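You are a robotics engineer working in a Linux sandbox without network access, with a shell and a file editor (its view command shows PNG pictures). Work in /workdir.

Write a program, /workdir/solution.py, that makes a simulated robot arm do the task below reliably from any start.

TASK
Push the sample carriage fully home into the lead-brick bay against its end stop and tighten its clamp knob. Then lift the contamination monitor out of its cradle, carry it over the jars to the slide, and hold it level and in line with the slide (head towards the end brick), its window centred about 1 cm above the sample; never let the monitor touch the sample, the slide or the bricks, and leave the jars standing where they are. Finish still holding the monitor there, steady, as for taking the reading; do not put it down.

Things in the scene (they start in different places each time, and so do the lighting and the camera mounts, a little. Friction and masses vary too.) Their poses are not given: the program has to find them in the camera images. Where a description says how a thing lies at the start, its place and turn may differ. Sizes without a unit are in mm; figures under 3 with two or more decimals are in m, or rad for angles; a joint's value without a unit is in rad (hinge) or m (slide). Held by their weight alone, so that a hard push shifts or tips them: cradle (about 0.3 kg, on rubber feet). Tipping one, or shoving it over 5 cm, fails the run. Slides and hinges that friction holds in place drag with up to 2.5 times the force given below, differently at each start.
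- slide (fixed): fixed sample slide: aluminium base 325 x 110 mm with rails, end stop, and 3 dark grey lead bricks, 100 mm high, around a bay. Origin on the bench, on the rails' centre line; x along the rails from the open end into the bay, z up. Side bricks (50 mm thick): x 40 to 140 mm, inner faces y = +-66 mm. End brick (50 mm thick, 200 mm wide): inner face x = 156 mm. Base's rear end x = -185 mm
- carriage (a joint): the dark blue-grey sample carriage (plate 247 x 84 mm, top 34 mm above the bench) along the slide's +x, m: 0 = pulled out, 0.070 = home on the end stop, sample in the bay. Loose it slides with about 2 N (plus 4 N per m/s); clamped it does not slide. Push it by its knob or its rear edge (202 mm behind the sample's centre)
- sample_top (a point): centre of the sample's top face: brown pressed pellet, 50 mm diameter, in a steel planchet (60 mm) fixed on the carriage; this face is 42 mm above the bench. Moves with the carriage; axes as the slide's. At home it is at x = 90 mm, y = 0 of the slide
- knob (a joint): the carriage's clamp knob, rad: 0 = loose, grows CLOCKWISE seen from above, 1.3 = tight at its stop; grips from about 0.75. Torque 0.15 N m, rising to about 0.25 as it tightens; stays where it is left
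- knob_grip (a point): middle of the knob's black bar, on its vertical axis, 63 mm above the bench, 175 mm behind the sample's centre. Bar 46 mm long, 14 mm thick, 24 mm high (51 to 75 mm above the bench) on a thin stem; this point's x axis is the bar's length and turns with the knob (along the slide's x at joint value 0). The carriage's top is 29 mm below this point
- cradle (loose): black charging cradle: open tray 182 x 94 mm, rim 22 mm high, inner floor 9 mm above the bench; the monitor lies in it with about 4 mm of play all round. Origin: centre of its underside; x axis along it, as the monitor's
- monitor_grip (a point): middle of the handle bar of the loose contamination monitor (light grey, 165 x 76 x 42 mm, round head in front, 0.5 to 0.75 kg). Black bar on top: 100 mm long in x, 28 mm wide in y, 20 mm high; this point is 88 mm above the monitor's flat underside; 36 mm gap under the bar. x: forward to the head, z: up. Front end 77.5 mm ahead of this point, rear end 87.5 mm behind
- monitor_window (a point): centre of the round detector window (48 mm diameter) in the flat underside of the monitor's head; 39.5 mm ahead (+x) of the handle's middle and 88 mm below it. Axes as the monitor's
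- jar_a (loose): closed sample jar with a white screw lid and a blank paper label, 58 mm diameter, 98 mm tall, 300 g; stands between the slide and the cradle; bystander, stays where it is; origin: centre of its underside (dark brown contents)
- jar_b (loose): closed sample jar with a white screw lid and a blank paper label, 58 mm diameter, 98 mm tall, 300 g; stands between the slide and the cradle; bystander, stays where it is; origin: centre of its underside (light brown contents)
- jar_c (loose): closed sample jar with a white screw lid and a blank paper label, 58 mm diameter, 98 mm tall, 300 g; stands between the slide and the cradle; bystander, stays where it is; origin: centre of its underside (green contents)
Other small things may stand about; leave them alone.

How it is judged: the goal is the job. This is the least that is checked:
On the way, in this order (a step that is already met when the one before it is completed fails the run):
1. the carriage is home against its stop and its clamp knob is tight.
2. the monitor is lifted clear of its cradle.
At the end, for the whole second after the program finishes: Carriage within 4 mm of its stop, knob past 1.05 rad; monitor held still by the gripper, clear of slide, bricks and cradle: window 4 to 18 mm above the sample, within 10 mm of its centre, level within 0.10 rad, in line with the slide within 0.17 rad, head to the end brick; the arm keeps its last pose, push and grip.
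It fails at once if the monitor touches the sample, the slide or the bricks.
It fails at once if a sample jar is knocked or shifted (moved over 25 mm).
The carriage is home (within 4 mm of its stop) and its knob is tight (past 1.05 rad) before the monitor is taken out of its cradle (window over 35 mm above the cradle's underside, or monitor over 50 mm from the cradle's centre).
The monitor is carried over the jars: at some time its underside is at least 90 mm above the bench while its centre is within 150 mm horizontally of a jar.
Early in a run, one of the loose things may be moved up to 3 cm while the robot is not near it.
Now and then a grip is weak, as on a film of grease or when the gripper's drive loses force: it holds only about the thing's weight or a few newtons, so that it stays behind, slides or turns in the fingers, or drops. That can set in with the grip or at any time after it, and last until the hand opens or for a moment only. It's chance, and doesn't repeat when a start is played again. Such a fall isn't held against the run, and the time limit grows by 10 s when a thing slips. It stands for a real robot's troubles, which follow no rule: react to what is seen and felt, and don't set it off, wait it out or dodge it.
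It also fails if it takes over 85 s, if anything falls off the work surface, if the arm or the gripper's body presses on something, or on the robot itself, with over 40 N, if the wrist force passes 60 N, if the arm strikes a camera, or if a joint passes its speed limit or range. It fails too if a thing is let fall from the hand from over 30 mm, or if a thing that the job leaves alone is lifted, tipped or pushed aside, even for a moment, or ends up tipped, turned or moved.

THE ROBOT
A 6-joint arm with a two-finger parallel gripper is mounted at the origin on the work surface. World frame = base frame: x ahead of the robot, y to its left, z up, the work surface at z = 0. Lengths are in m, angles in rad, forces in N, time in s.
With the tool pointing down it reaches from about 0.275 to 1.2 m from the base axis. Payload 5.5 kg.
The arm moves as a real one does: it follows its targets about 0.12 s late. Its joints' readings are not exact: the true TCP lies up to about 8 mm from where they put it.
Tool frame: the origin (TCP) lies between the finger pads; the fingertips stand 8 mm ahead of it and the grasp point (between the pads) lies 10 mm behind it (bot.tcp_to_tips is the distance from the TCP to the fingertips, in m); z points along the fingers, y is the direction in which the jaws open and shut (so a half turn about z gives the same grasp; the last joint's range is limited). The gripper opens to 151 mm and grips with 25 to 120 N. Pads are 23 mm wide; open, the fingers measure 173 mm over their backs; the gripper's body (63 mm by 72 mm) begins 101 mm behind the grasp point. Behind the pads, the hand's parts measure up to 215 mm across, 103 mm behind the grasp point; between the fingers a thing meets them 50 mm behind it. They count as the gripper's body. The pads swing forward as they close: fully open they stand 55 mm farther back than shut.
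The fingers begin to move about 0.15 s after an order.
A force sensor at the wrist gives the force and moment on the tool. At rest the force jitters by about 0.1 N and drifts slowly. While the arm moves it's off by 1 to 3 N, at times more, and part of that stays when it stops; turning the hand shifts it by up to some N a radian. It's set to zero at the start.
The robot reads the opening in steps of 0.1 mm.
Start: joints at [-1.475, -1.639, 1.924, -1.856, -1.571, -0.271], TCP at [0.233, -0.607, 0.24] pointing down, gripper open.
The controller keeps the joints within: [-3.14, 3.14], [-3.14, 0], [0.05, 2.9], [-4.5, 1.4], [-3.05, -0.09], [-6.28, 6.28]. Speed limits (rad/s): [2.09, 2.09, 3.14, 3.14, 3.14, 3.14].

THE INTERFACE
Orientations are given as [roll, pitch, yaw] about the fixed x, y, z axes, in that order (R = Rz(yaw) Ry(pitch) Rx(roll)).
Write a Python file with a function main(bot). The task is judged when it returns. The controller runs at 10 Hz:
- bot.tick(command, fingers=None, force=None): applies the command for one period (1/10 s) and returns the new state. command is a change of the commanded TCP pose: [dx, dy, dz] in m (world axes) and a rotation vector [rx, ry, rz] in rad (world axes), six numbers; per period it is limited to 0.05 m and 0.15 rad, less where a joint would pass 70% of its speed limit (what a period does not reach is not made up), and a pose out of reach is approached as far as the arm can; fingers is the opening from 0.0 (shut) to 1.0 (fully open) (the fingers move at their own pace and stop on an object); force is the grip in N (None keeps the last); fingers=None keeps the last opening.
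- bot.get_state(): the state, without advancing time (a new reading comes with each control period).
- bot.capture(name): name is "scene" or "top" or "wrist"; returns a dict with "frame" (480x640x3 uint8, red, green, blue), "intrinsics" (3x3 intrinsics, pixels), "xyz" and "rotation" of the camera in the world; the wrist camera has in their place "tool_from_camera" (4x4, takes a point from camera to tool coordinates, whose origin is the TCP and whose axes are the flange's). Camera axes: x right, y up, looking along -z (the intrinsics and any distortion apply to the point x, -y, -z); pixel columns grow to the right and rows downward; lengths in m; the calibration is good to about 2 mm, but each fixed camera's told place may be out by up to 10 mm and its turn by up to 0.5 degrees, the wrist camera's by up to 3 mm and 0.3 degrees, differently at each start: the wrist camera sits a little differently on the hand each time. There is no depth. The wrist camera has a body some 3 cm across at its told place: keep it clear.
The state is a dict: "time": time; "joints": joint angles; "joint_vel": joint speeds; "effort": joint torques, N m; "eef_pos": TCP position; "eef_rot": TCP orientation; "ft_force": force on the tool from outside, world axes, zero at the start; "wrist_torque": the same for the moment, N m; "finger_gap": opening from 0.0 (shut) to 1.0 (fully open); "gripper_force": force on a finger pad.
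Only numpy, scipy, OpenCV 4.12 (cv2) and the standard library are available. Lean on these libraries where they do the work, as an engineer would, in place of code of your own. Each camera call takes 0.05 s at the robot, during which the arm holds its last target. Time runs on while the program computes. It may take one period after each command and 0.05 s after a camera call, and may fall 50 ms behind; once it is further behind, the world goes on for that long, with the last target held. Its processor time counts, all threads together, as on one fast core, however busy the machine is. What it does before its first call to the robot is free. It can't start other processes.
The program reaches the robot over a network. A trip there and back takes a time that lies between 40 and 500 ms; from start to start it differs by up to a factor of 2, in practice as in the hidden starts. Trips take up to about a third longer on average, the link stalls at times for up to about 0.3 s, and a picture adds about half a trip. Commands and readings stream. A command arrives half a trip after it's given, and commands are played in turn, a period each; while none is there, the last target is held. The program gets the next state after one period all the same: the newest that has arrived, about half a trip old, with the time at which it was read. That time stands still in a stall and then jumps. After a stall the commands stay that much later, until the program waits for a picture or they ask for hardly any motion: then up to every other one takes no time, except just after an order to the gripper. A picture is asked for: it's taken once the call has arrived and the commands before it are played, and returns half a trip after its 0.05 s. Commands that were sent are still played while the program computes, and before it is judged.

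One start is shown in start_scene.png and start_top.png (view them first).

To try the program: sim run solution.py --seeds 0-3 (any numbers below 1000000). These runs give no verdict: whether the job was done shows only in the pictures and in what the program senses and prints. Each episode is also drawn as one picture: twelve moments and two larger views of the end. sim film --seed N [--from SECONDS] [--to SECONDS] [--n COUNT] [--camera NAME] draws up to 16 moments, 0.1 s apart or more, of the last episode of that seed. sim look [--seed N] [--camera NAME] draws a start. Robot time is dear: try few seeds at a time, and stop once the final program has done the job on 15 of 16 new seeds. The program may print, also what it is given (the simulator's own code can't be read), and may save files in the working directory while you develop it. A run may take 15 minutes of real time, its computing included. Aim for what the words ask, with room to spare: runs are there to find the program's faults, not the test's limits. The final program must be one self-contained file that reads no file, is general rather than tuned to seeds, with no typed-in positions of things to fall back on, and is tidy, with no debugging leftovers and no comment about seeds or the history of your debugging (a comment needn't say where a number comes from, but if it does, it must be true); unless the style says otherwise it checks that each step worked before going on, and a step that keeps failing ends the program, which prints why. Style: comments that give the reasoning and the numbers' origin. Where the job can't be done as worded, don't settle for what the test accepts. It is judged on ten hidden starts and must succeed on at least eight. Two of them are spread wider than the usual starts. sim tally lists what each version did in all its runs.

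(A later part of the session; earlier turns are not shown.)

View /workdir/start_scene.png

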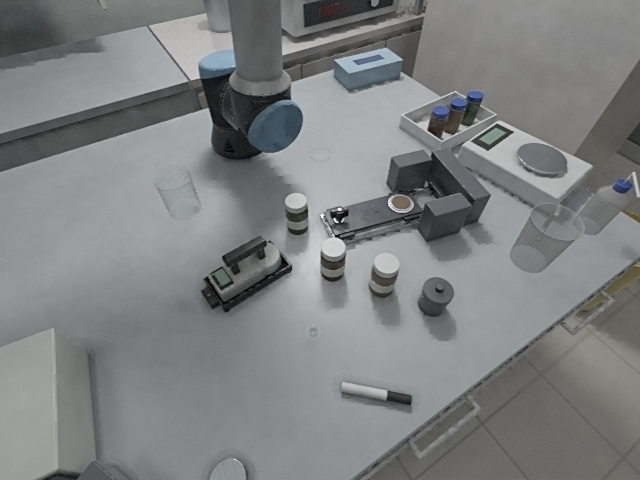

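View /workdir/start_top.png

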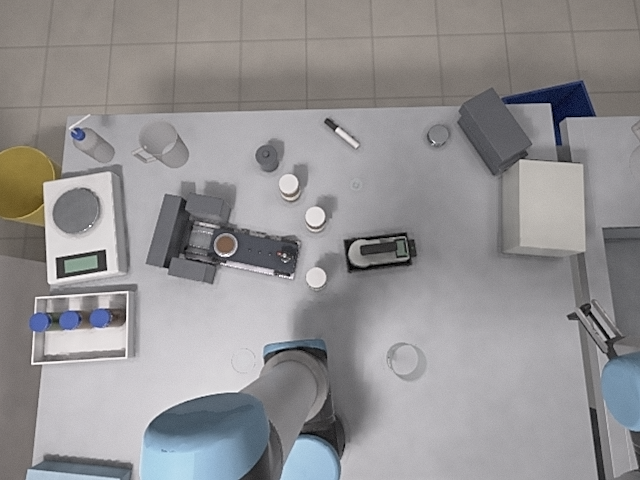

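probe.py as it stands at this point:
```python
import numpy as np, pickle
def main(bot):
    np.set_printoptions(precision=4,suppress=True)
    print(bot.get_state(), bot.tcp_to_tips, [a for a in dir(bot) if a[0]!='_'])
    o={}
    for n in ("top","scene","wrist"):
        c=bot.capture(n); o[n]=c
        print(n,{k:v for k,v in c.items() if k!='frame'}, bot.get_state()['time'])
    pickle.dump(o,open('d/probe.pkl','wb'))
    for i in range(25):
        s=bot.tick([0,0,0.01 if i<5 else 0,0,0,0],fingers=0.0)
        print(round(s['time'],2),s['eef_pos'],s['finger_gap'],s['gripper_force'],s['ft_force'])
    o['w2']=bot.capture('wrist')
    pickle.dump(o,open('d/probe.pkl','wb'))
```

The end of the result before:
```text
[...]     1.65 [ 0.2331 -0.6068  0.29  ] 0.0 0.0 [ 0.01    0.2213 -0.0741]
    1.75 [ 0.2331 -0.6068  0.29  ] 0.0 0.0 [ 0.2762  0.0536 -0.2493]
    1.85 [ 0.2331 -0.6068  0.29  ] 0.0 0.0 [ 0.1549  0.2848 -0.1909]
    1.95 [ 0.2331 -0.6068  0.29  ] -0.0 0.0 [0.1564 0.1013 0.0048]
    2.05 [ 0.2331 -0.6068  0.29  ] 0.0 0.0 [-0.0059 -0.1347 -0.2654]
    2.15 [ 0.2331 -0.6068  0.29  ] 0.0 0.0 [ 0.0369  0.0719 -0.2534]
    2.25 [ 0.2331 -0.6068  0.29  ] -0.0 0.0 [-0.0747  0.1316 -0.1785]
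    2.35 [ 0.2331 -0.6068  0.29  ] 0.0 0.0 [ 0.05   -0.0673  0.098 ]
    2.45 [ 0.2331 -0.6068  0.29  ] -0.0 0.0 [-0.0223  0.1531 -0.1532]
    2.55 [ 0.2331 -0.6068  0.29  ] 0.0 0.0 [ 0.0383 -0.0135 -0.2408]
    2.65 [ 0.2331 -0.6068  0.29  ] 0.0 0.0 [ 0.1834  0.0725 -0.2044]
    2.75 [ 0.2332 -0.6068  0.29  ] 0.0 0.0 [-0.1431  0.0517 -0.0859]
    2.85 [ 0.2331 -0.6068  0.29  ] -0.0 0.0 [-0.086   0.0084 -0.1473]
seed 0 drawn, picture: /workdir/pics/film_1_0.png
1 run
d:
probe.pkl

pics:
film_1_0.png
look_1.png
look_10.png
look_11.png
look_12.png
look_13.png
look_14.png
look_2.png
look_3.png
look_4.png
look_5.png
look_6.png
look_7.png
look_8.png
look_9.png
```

```bash
cd /workdir; python3 -c "
import cv2,numpy as np
r=[]
for i in (1,2,5,8):
    im=cv2.imread(f'pics/look_{i}.png')[150:320,130:490]
    r.append(cv2.resize(im,None,fx=2.7,fy=2.7,interpolation=cv2.INTER_CUBIC))
cv2.imwrite('m.png',np.vstack([np.hstack(r[:2]),np.hstack(r[2:])]))
"; for s in $(seq 12 47); do sim look --seed $s --camera top >/dev/null; done; ls pics | wc -l
```

View /workdir/m.png

```text
51
```

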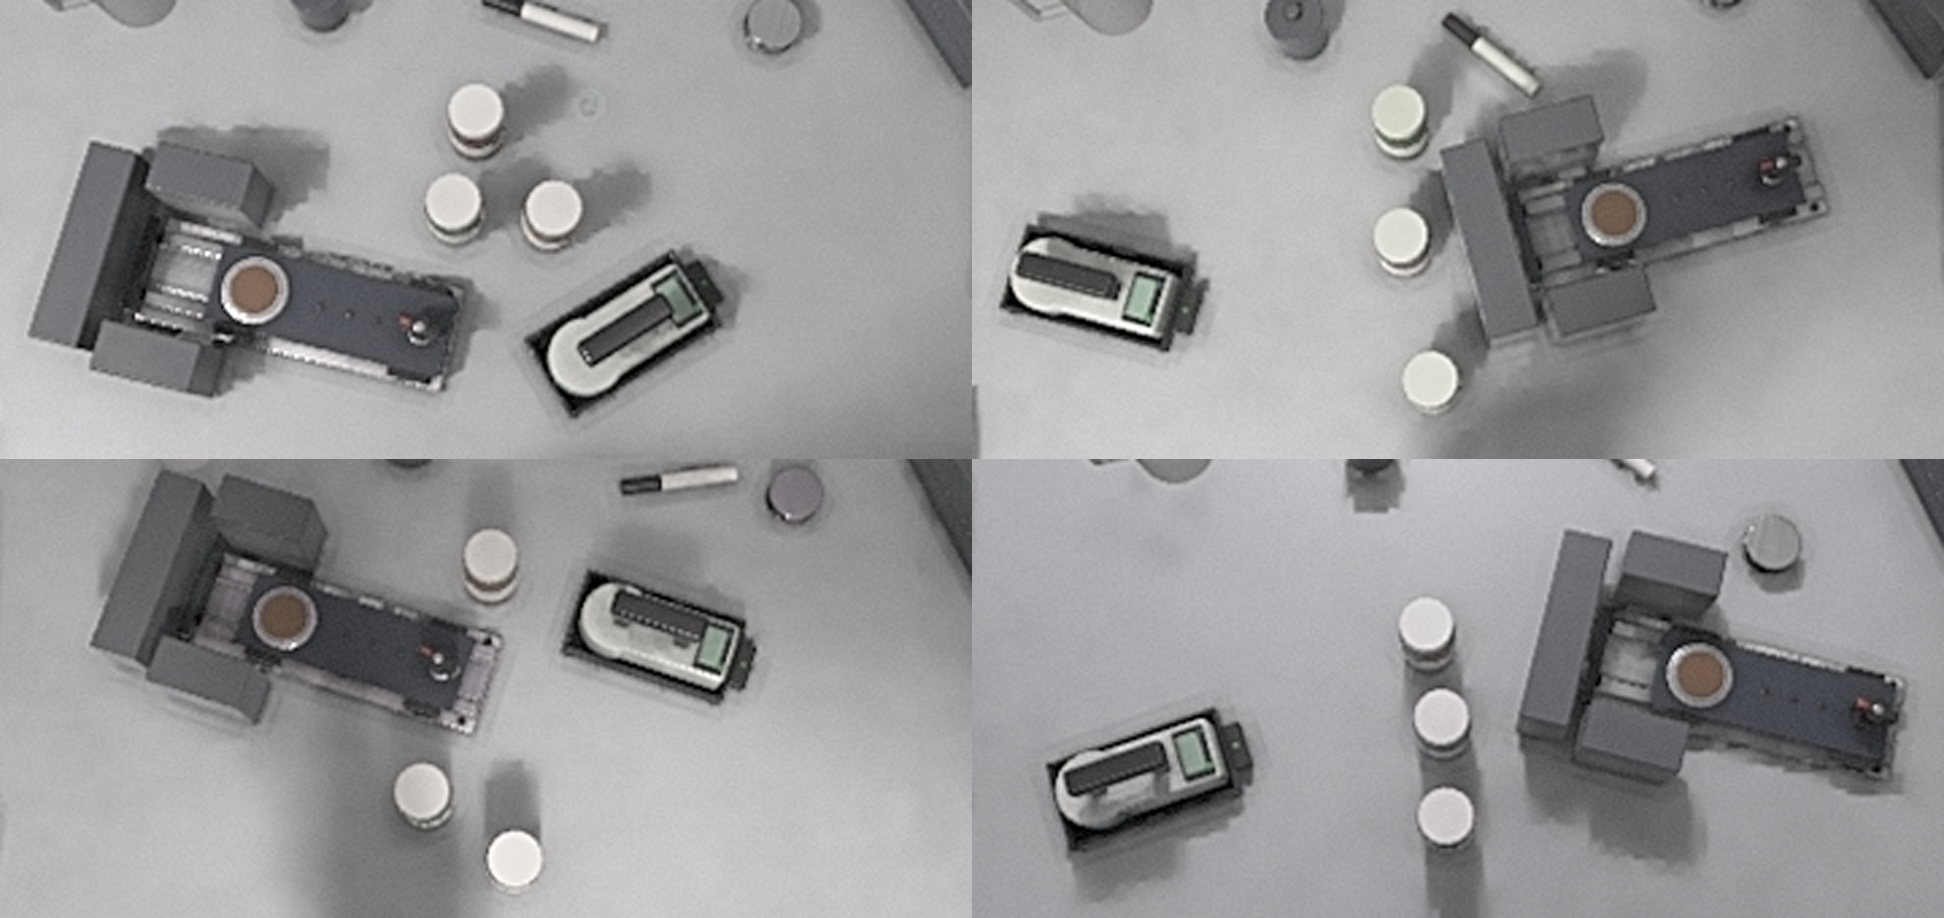

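```bash
cd /workdir; cat > probe.py <<'E'
import numpy as np, pickle, cv2, time
from scipy.spatial.transform import Rotation as Ro
def cam(c):
    R=Ro.from_euler('xyz',c['rotation']).as_matrix()@np.diag([1,-1,-1]); return c['intrinsics'],R,np.array(c['xyz'])
def back(C,uv,z):
    K,R,t=C; d=R@np.linalg.solve(K,[uv[0],uv[1],1]); return t+d*(z-t[2])/d[2]
def proj(C,P):
    K,R,t=C; p=(P-t)@R@K.T; return p[:,:2]/p[:,2:]
def blobs(m):
    n,l,s,c=cv2.connectedComponentsWithStats(m.astype(np.uint8)); return [(s[i,4],c[i]) for i in range(1,n)]
def find(c):
    C=cam(c); im=c['frame']; lab=cv2.cvtColor(cv2.GaussianBlur(im,(3,3),0),cv2.COLOR_RGB2LAB).astype(float); lab[...,1:]-=np.median(lab[150:330,150:480,1:],axis=(0,1))
    def pick(m,z):
        b=[(a,back(C,u,z)) for a,u in blobs(m) if a<400]; b=[x for x in b if .3<x[1][0]<.8 and abs(x[1][1])<.42]
        return max(b,key=lambda x:x[0])[1]
    s=pick((lab[...,1]>5)&(lab[...,2]>8),.042); g=pick(lab[...,1]<-8,.051)
    def sweep(p,f):
        A=np.arange(0,6.28,.02); return A[np.argmin([f(p,np.array([np.cos(a),np.sin(a),0]),np.array([-np.sin(a),np.cos(a),0])) for a in A])]
    def L(P):
        u=np.clip(proj(C,np.array(P)).round().astype(int),0,[639,479]); return lab[u[:,1],u[:,0],0].mean()
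    a=sweep(s,lambda p,x,y:L([p-x*d+y*e for d in np.arange(.04,.19,.01) for e in (-.035,0,.035)]))
    b=sweep(g,lambda p,x,y:L([p+x*d+y*e+[0,0,.056] for d in np.arange(.03,.11,.01) for e in (-.008,0,.008)]))
    return s,a,g+.065*np.array([np.cos(b),np.sin(b),0]),b
def main(bot):
    np.set_printoptions(precision=4,suppress=True)
    log=[]
    top=bot.capture('top'); log.append(('top',top,bot.get_state())); log.append(('scene',bot.capture('scene'),bot.get_state()))
    s,a,g,b=find(top); print(s,a,g,b)
    st=bot.get_state(); cur=np.r_[st['eef_pos'],st['eef_rot'][2]]
    def go(p,yaw,f=None):
        nonlocal cur
        t=np.r_[p,yaw]; d=t-cur; n=int(max(np.linalg.norm(d[:3])/.025,abs(d[3])/.08,4))+1
        u=np.linspace(0,1,n+1); u=3*u**2-2*u**3
        for k in np.diff(u): bot.tick([*(d[:3]*k),0,0,d[3]*k],fingers=f)
        for k in range(6): st=bot.tick([0]*6)
        cur=t; print(st['time'],st['eef_pos']-p,st['eef_rot'],yaw,st['ft_force'])
    def snap(n): c=bot.capture('wrist'); log.append((n,c,bot.get_state()))
    ex=lambda a:np.array([np.cos(a),np.sin(a),0]); up=np.array([0,0,1.])
    s[2]=0; g[2]=0
    go(cur[:3]+.08*up,cur[3])
    go(s-.05*ex(a)+.24*up,a-np.pi); snap('s1')
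    go(s-.17*ex(a)+.14*up,a-np.pi,.3); snap('s2')
    go(s-.05*ex(a)-.04*ex(a-np.pi/2)+.22*up,a-np.pi/2,1); snap('s3')
    go(s-.05*ex(a)+.24*up,a); snap('s4')
    go(s-.19*ex(a)+.14*up,a,.3); snap('s5')
    go(s-.19*ex(a)+.24*up,a,1)
    go(g-.03*ex(b)+.2*up,b,1); snap('m1')
    go(g-.04*ex(b-np.pi/2)+.16*up,b-np.pi/2,1); snap('m2')
    go(g+.03*ex(b)+.16*up,b-np.pi,1); snap('m3')
    go(g+.135*up,b-np.pi,.4); snap('m4')
    pickle.dump(log,open('d/views_%d.pkl'%int(s[0]*1000),'wb'))
E
sim run probe.py --seeds 0-1; ls d
cat > show.py <<'E'
import pickle,sys,cv2,numpy as np
log=pickle.load(open(sys.argv[1],'rb')); ims=[]
for n,c,s in log:
    if n in('top','scene'):continue
    im=c['frame'][...,::-1].copy(); cv2.putText(im,n,(5,20),0,.7,(0,0,255),2); ims.append(im)
while len(ims)%3: ims.append(ims[0]*0)
cv2.imwrite(sys.argv[2],np.vstack([np.hstack(ims[i:i+3]) for i in range(0,len(ims),3)]))
E
i=0; for f in d/views*; do python3 show.py $f v$i.png; i=$((i+1)); done
```

View /workdir/v0.png

View /workdir/v1.png

```text
seed 0: stopped at 0.25 s: the program stopped with an error, or used up its computing time (0.25 s)
  peaks (forces smoothed over 0.04 s; joint_speed as a share of its limit): {'wrist_N': 0.03, 'joint_speed': 0.0}
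  printed:
    Traceback (most recent call last):
      File "/workdir/probe.py", line 28, in main
        s,a,g,b=find(top); print(s,a,g,b)
                ~~~~^^^^^
      File "/workdir/probe.py", line 16, in find
        s=pick((lab[...,1]>5)&(lab[...,2]>8),.042); g=pick(lab[...,1]<-8,.051)
                                                      ~~~~^^^^^^^^^^^^^^^^^^^^
      File "/workdir/probe.py", line 15, in pick
        return max(b,key=lambda x:x[0])[1]
               ~~~^^^^^^^^^^^^^^^^^^^^^
    ValueError: max() iterable argument is empty
seed 1: ran (26.02 s, 0.1 s of it while the program computed)
  peaks (forces smoothed over 0.04 s; joint_speed as a share of its limit): {'wrist_N': 2.64, 'joint_speed': 0.39}
  printed:
    [ 0.5672 -0.1768  0.042 ] 1.78 [0.5155 0.3733 0.051 ] 1.22
    1.5333 [ 0.  0. -0.] [ 3.1416  0.     -1.2039] -1.2040076114702305 [-0.0442  0.1293  0.2291]
    4.225 [-0.  0.  0.] [ 3.1416 -0.     -1.3616] -1.361592653589793 [-0.0524  0.092  -0.0421]
    5.725 [-0.  0. -0.] [ 3.1416  0.0001 -1.3617] -1.361592653589793 [-0.0959  0.0033  0.1713]
    8.5167 [ 0.  0. -0.] [ 3.1416 -0.      0.2092] 0.20920367320510347 [0.0276 0.5336 0.1874]
    11.3167 [ 0.      0.0001 -0.    ] [3.1416 0.     1.78  ] 1.78 [-0.2391  0.7444  0.068 ]
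    12.8083 [-0.  0. -0.] [-3.1416  0.      1.78  ] 1.78 [-0.4249  0.9573  0.2767]
    14.0917 [0. 0. 0.] [3.1416 0.0001 1.78  ] 1.78 [-0.3989  0.7263 -0.0302]
    17.6 [ 0.0001 -0.      0.    ] [ 3.1415 -0.      1.2199] 1.22 [-0.0138  0.5933  0.0569]
    20.4 [-0.      0.0001  0.    ] [-3.1415 -0.0001 -0.3507] -0.3507963267948966 [ 0.075   0.0915 -0.0283]
    23.2 [-0.  0.  0.] [ 3.1416 -0.     -1.9216] -1.9215926535897931 [-0.158   0.1293  0.1745]
    24.4833 [-0.  0. -0.] [ 3.1415 -0.     -1.9216] -1.9215926535897931 [-0.1629  0.1097  0.1194]
seed 1 drawn, picture: /workdir/pics/film_3_1.png
2 run
probe.pkl
views_567.pkl
```

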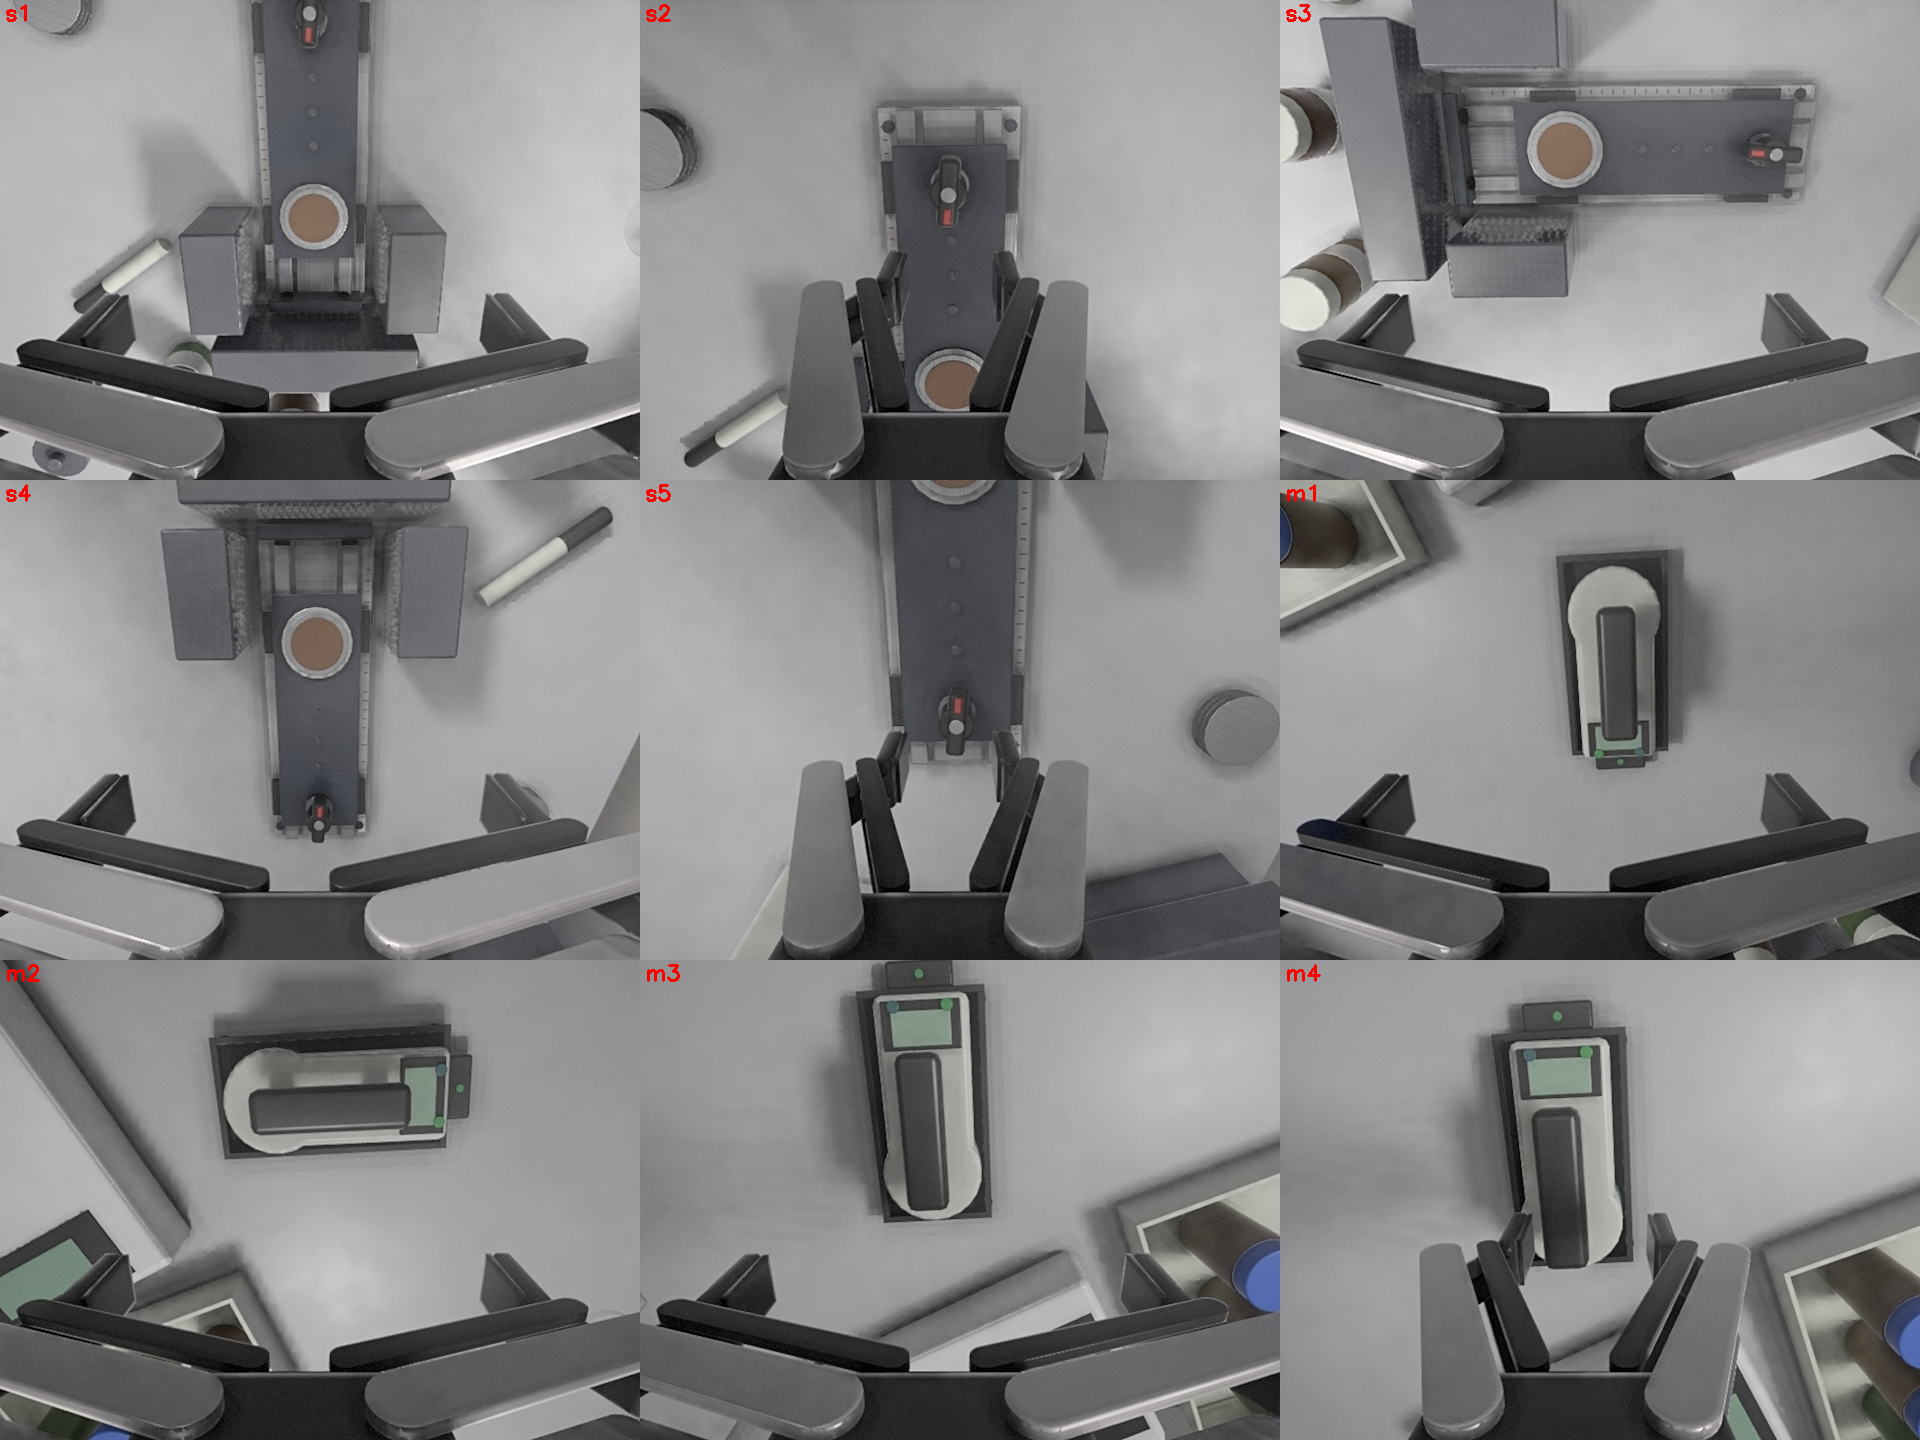

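```text
The path /workdir/v1.png does not exist. Please provide a valid path.
```

```bash
cd /workdir; python3 -c "
import cv2,numpy as np
im=cv2.imread('v0.png')
def c(x,y,w,h,f): return cv2.resize(im[y:y+h,x:x+w],None,fx=f,fy=f,interpolation=cv2.INTER_CUBIC)
a=np.hstack([c(1480,980,180,300,4),c(830,950,180,300,4),c(1550,520,120,300,4)])
b=np.hstack([c(200,1010,280,160,4),c(900,130,100,160,4),c(905,640,100,160,4)])
cv2.imwrite('m.png',np.vstack([a,b]))
cv2.imwrite('m2.png',np.vstack([c(1290,0,560,310,3),c(60,170,560,240,3)]))
"
```

View /workdir/m.png

View /workdir/m2.png

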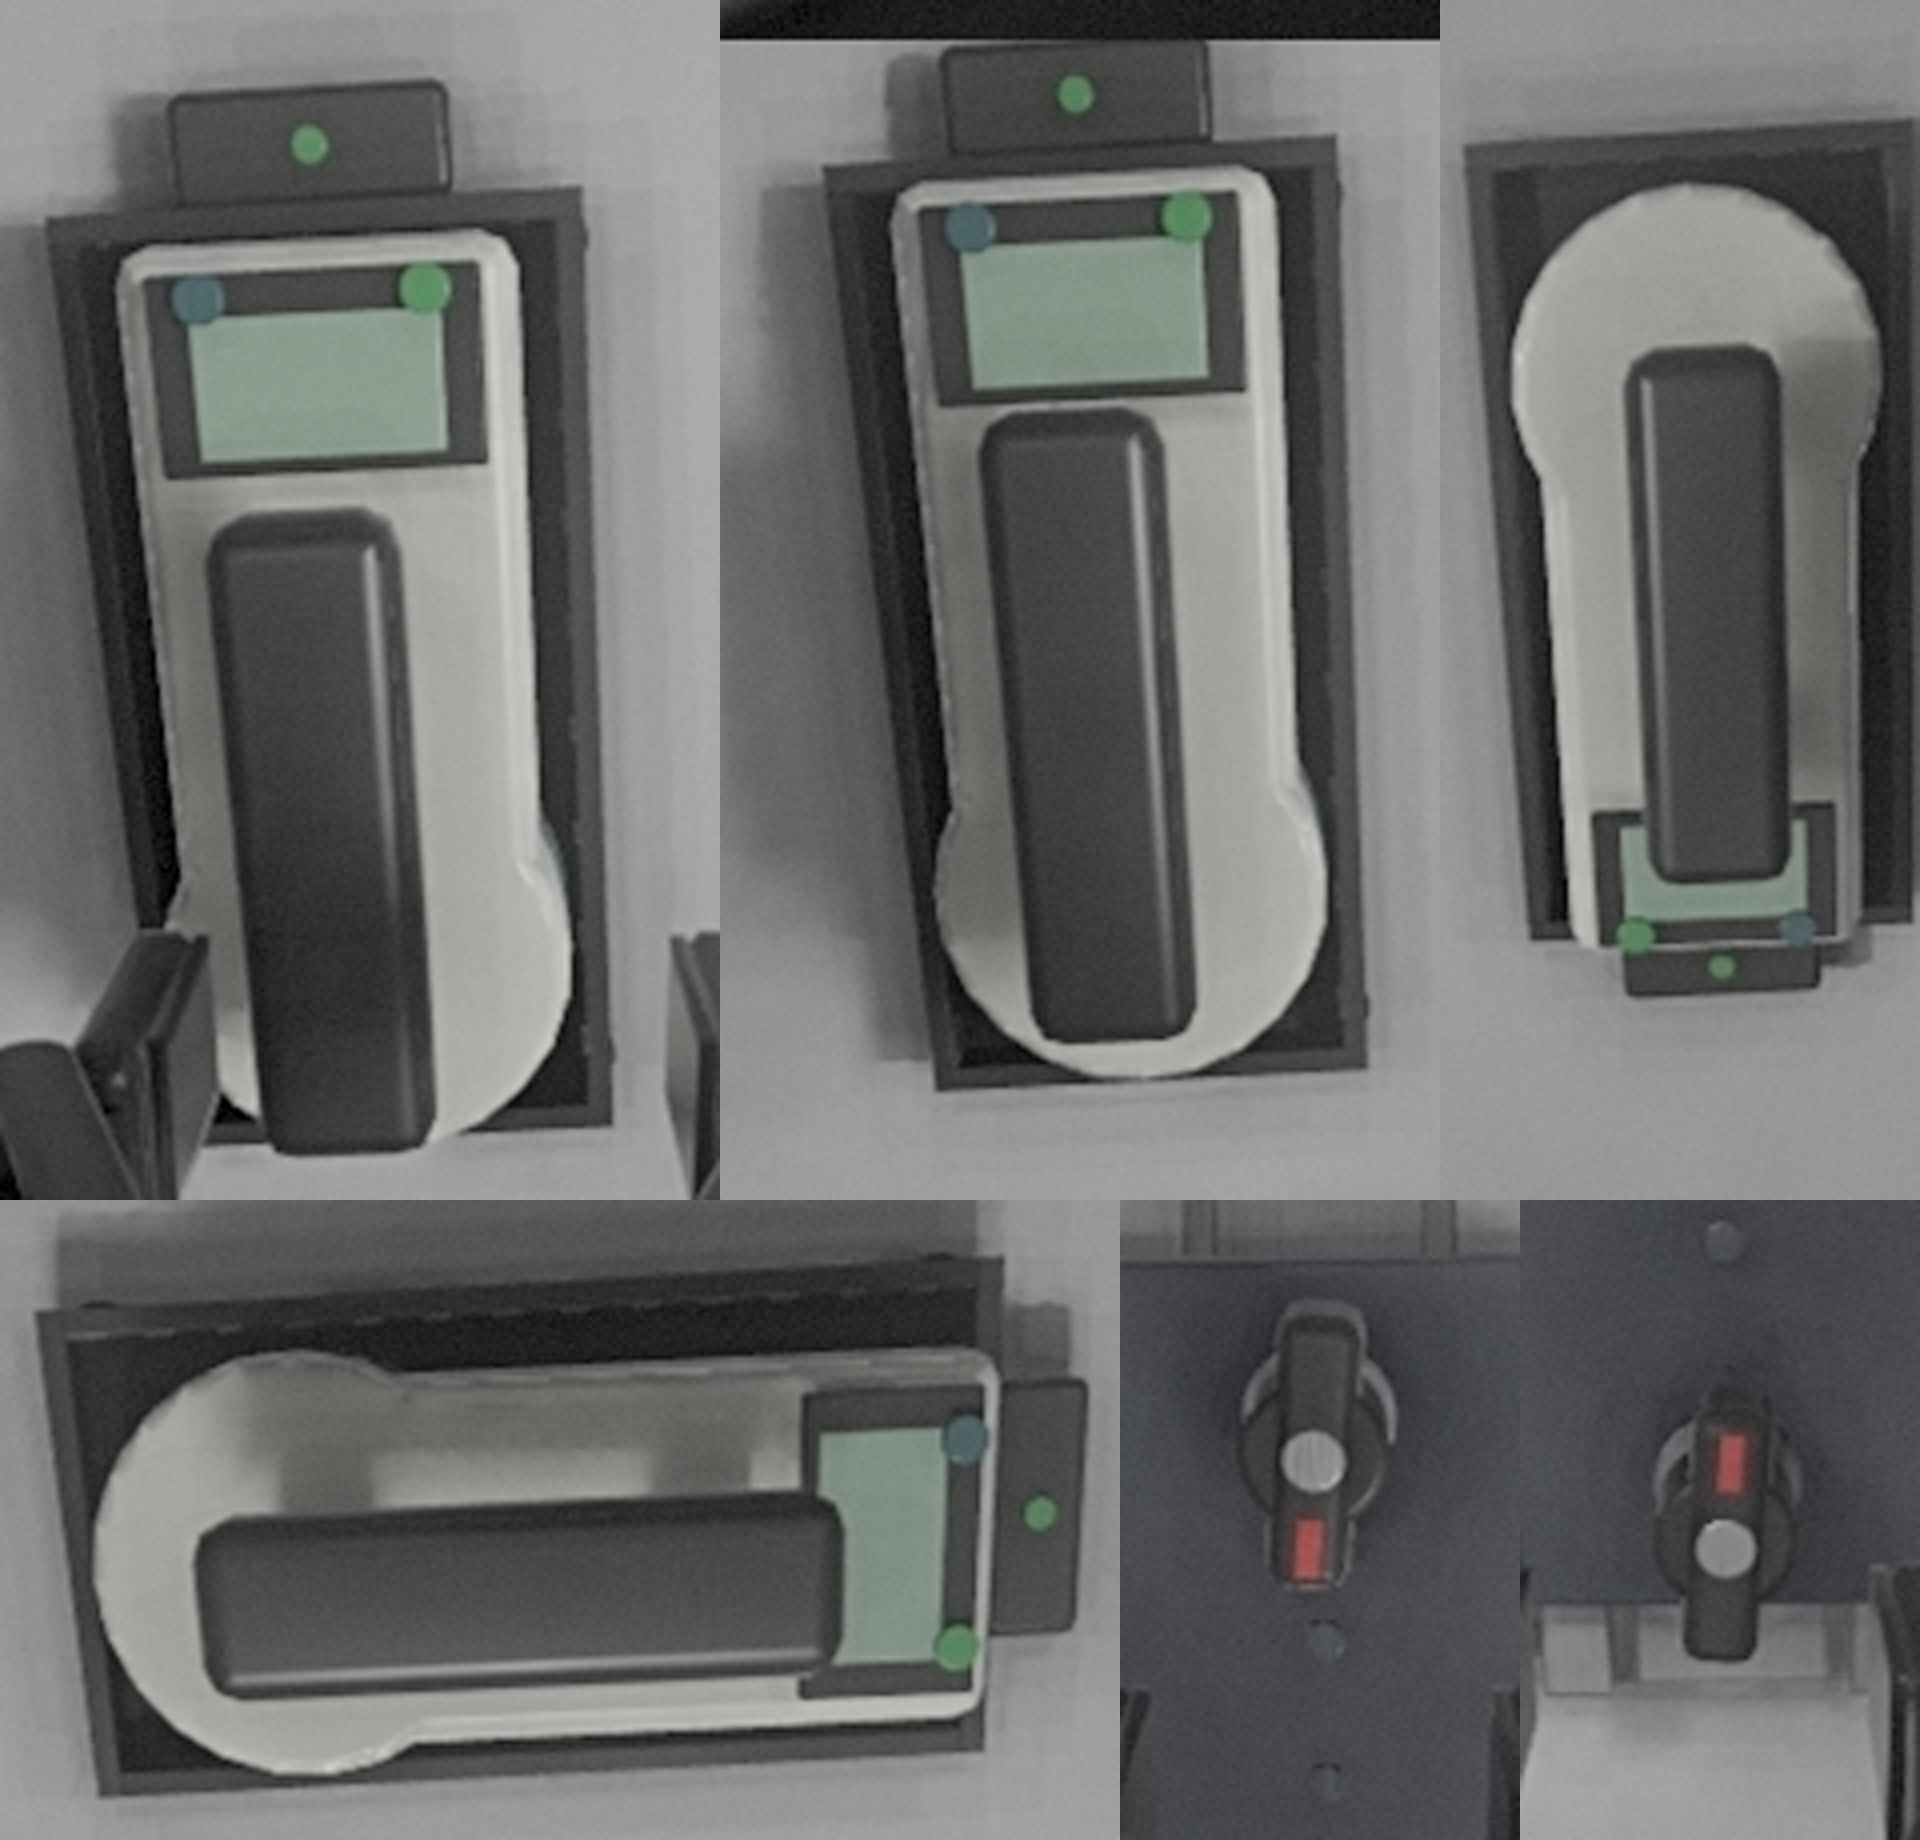

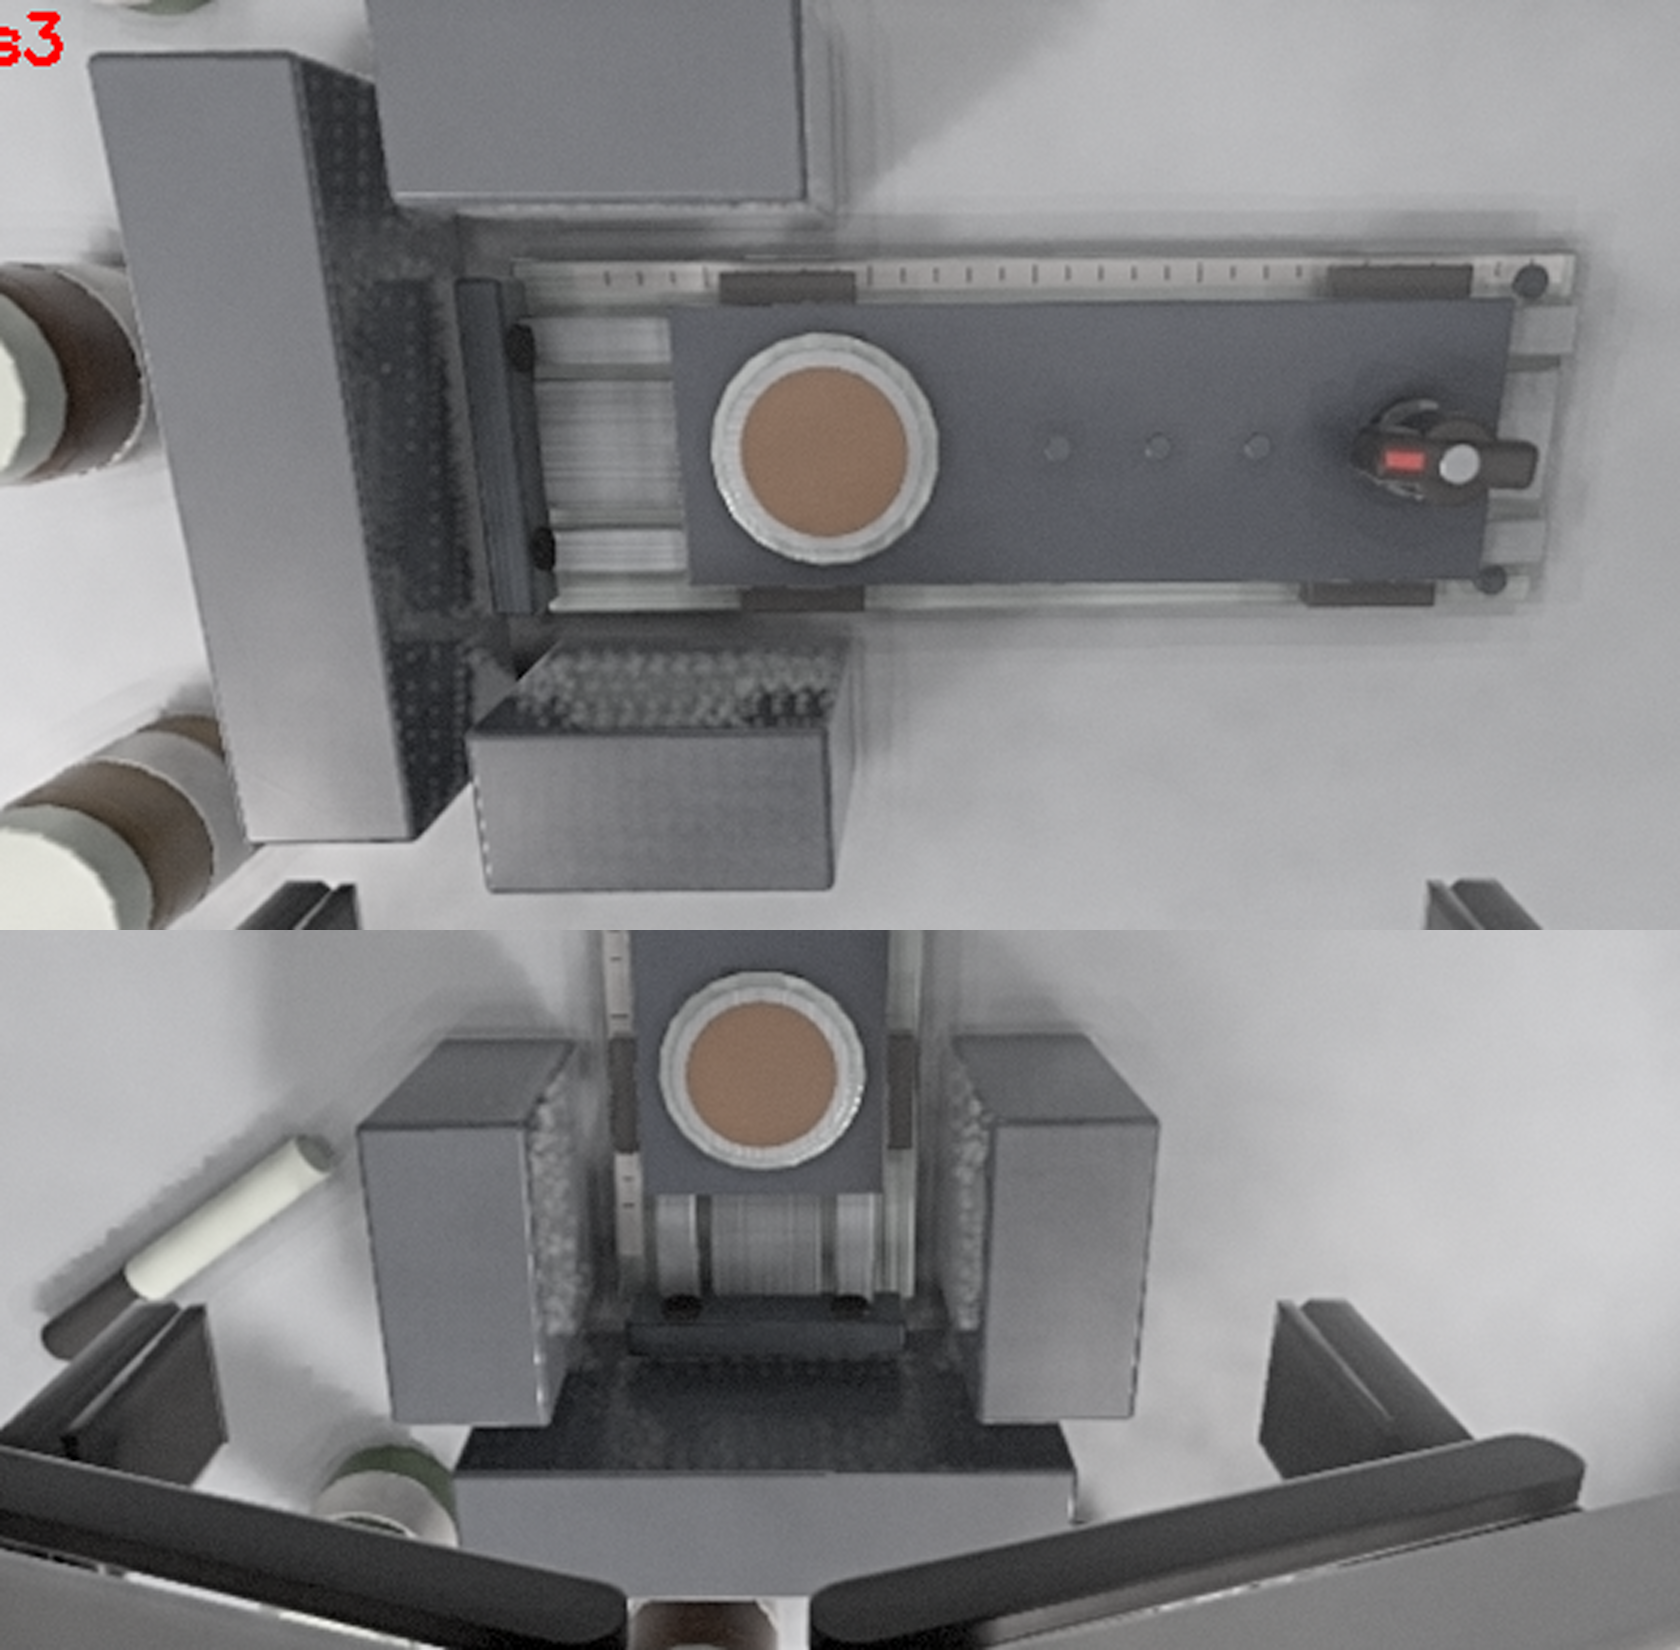

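```bash
cd /workdir; cat > tri.py <<'E'
import pickle,numpy as np,cv2
from scipy.spatial.transform import Rotation as Ro
np.set_printoptions(precision=1,suppress=True)
log={n:(c,s) for n,c,s in pickle.load(open('d/views_567.pkl','rb'))}
def C(n):
    c,s=log[n];T=np.eye(4);T[:3,:3]=Ro.from_euler('xyz',s['eef_rot']).as_matrix();T[:3,3]=s['eef_pos'];T=T@c['tool_from_camera']@np.diag([1,-1,-1,1]);return c['intrinsics'],T[:3,:3],T[:3,3]
def ortho(n,o,a,z,xr,yr,res=.00025):
    K,R,t=C(n); X,Y=np.meshgrid(np.arange(*xr,res),np.arange(*yr,res)[::-1])
    P=np.stack([o[0]+X*np.cos(a)-Y*np.sin(a),o[1]+X*np.sin(a)+Y*np.cos(a),X*0+z],-1); p=(P-t)@R@K.T; p=(p[...,:2]/p[...,2:]).astype('f')
    im=cv2.remap(log[n][0]['frame'],p,None,cv2.INTER_CUBIC)[...,::-1].copy()
    for x in np.arange(*xr,.01): im[::4,int(round((x-xr[0])/res))%im.shape[1]]=(0,255,255) if abs(x)>1e-4 else (0,0,255)
    for y in np.arange(*yr,.01): im[int(round((yr[1]-y)/res))%im.shape[0],::4]=(0,255,255) if abs(y)>1e-4 else (0,0,255)
    return im
o=np.array([.5155,.3733]);a=1.25
cv2.imwrite('m.png',np.vstack([np.hstack([ortho(n,o,a,.051,(-.12,.12),(-.06,.06)) for n in r]) for r in (('m1','m2'),('m3','m4'))]+[np.hstack([ortho(n,(.5672,-.1768),1.77,.075,(-.24,0),(-.04,.04)) for n in r]) for r in (('s2','s3'),('s4','s5'))]))
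E
python3 tri.py
```

View /workdir/m.png

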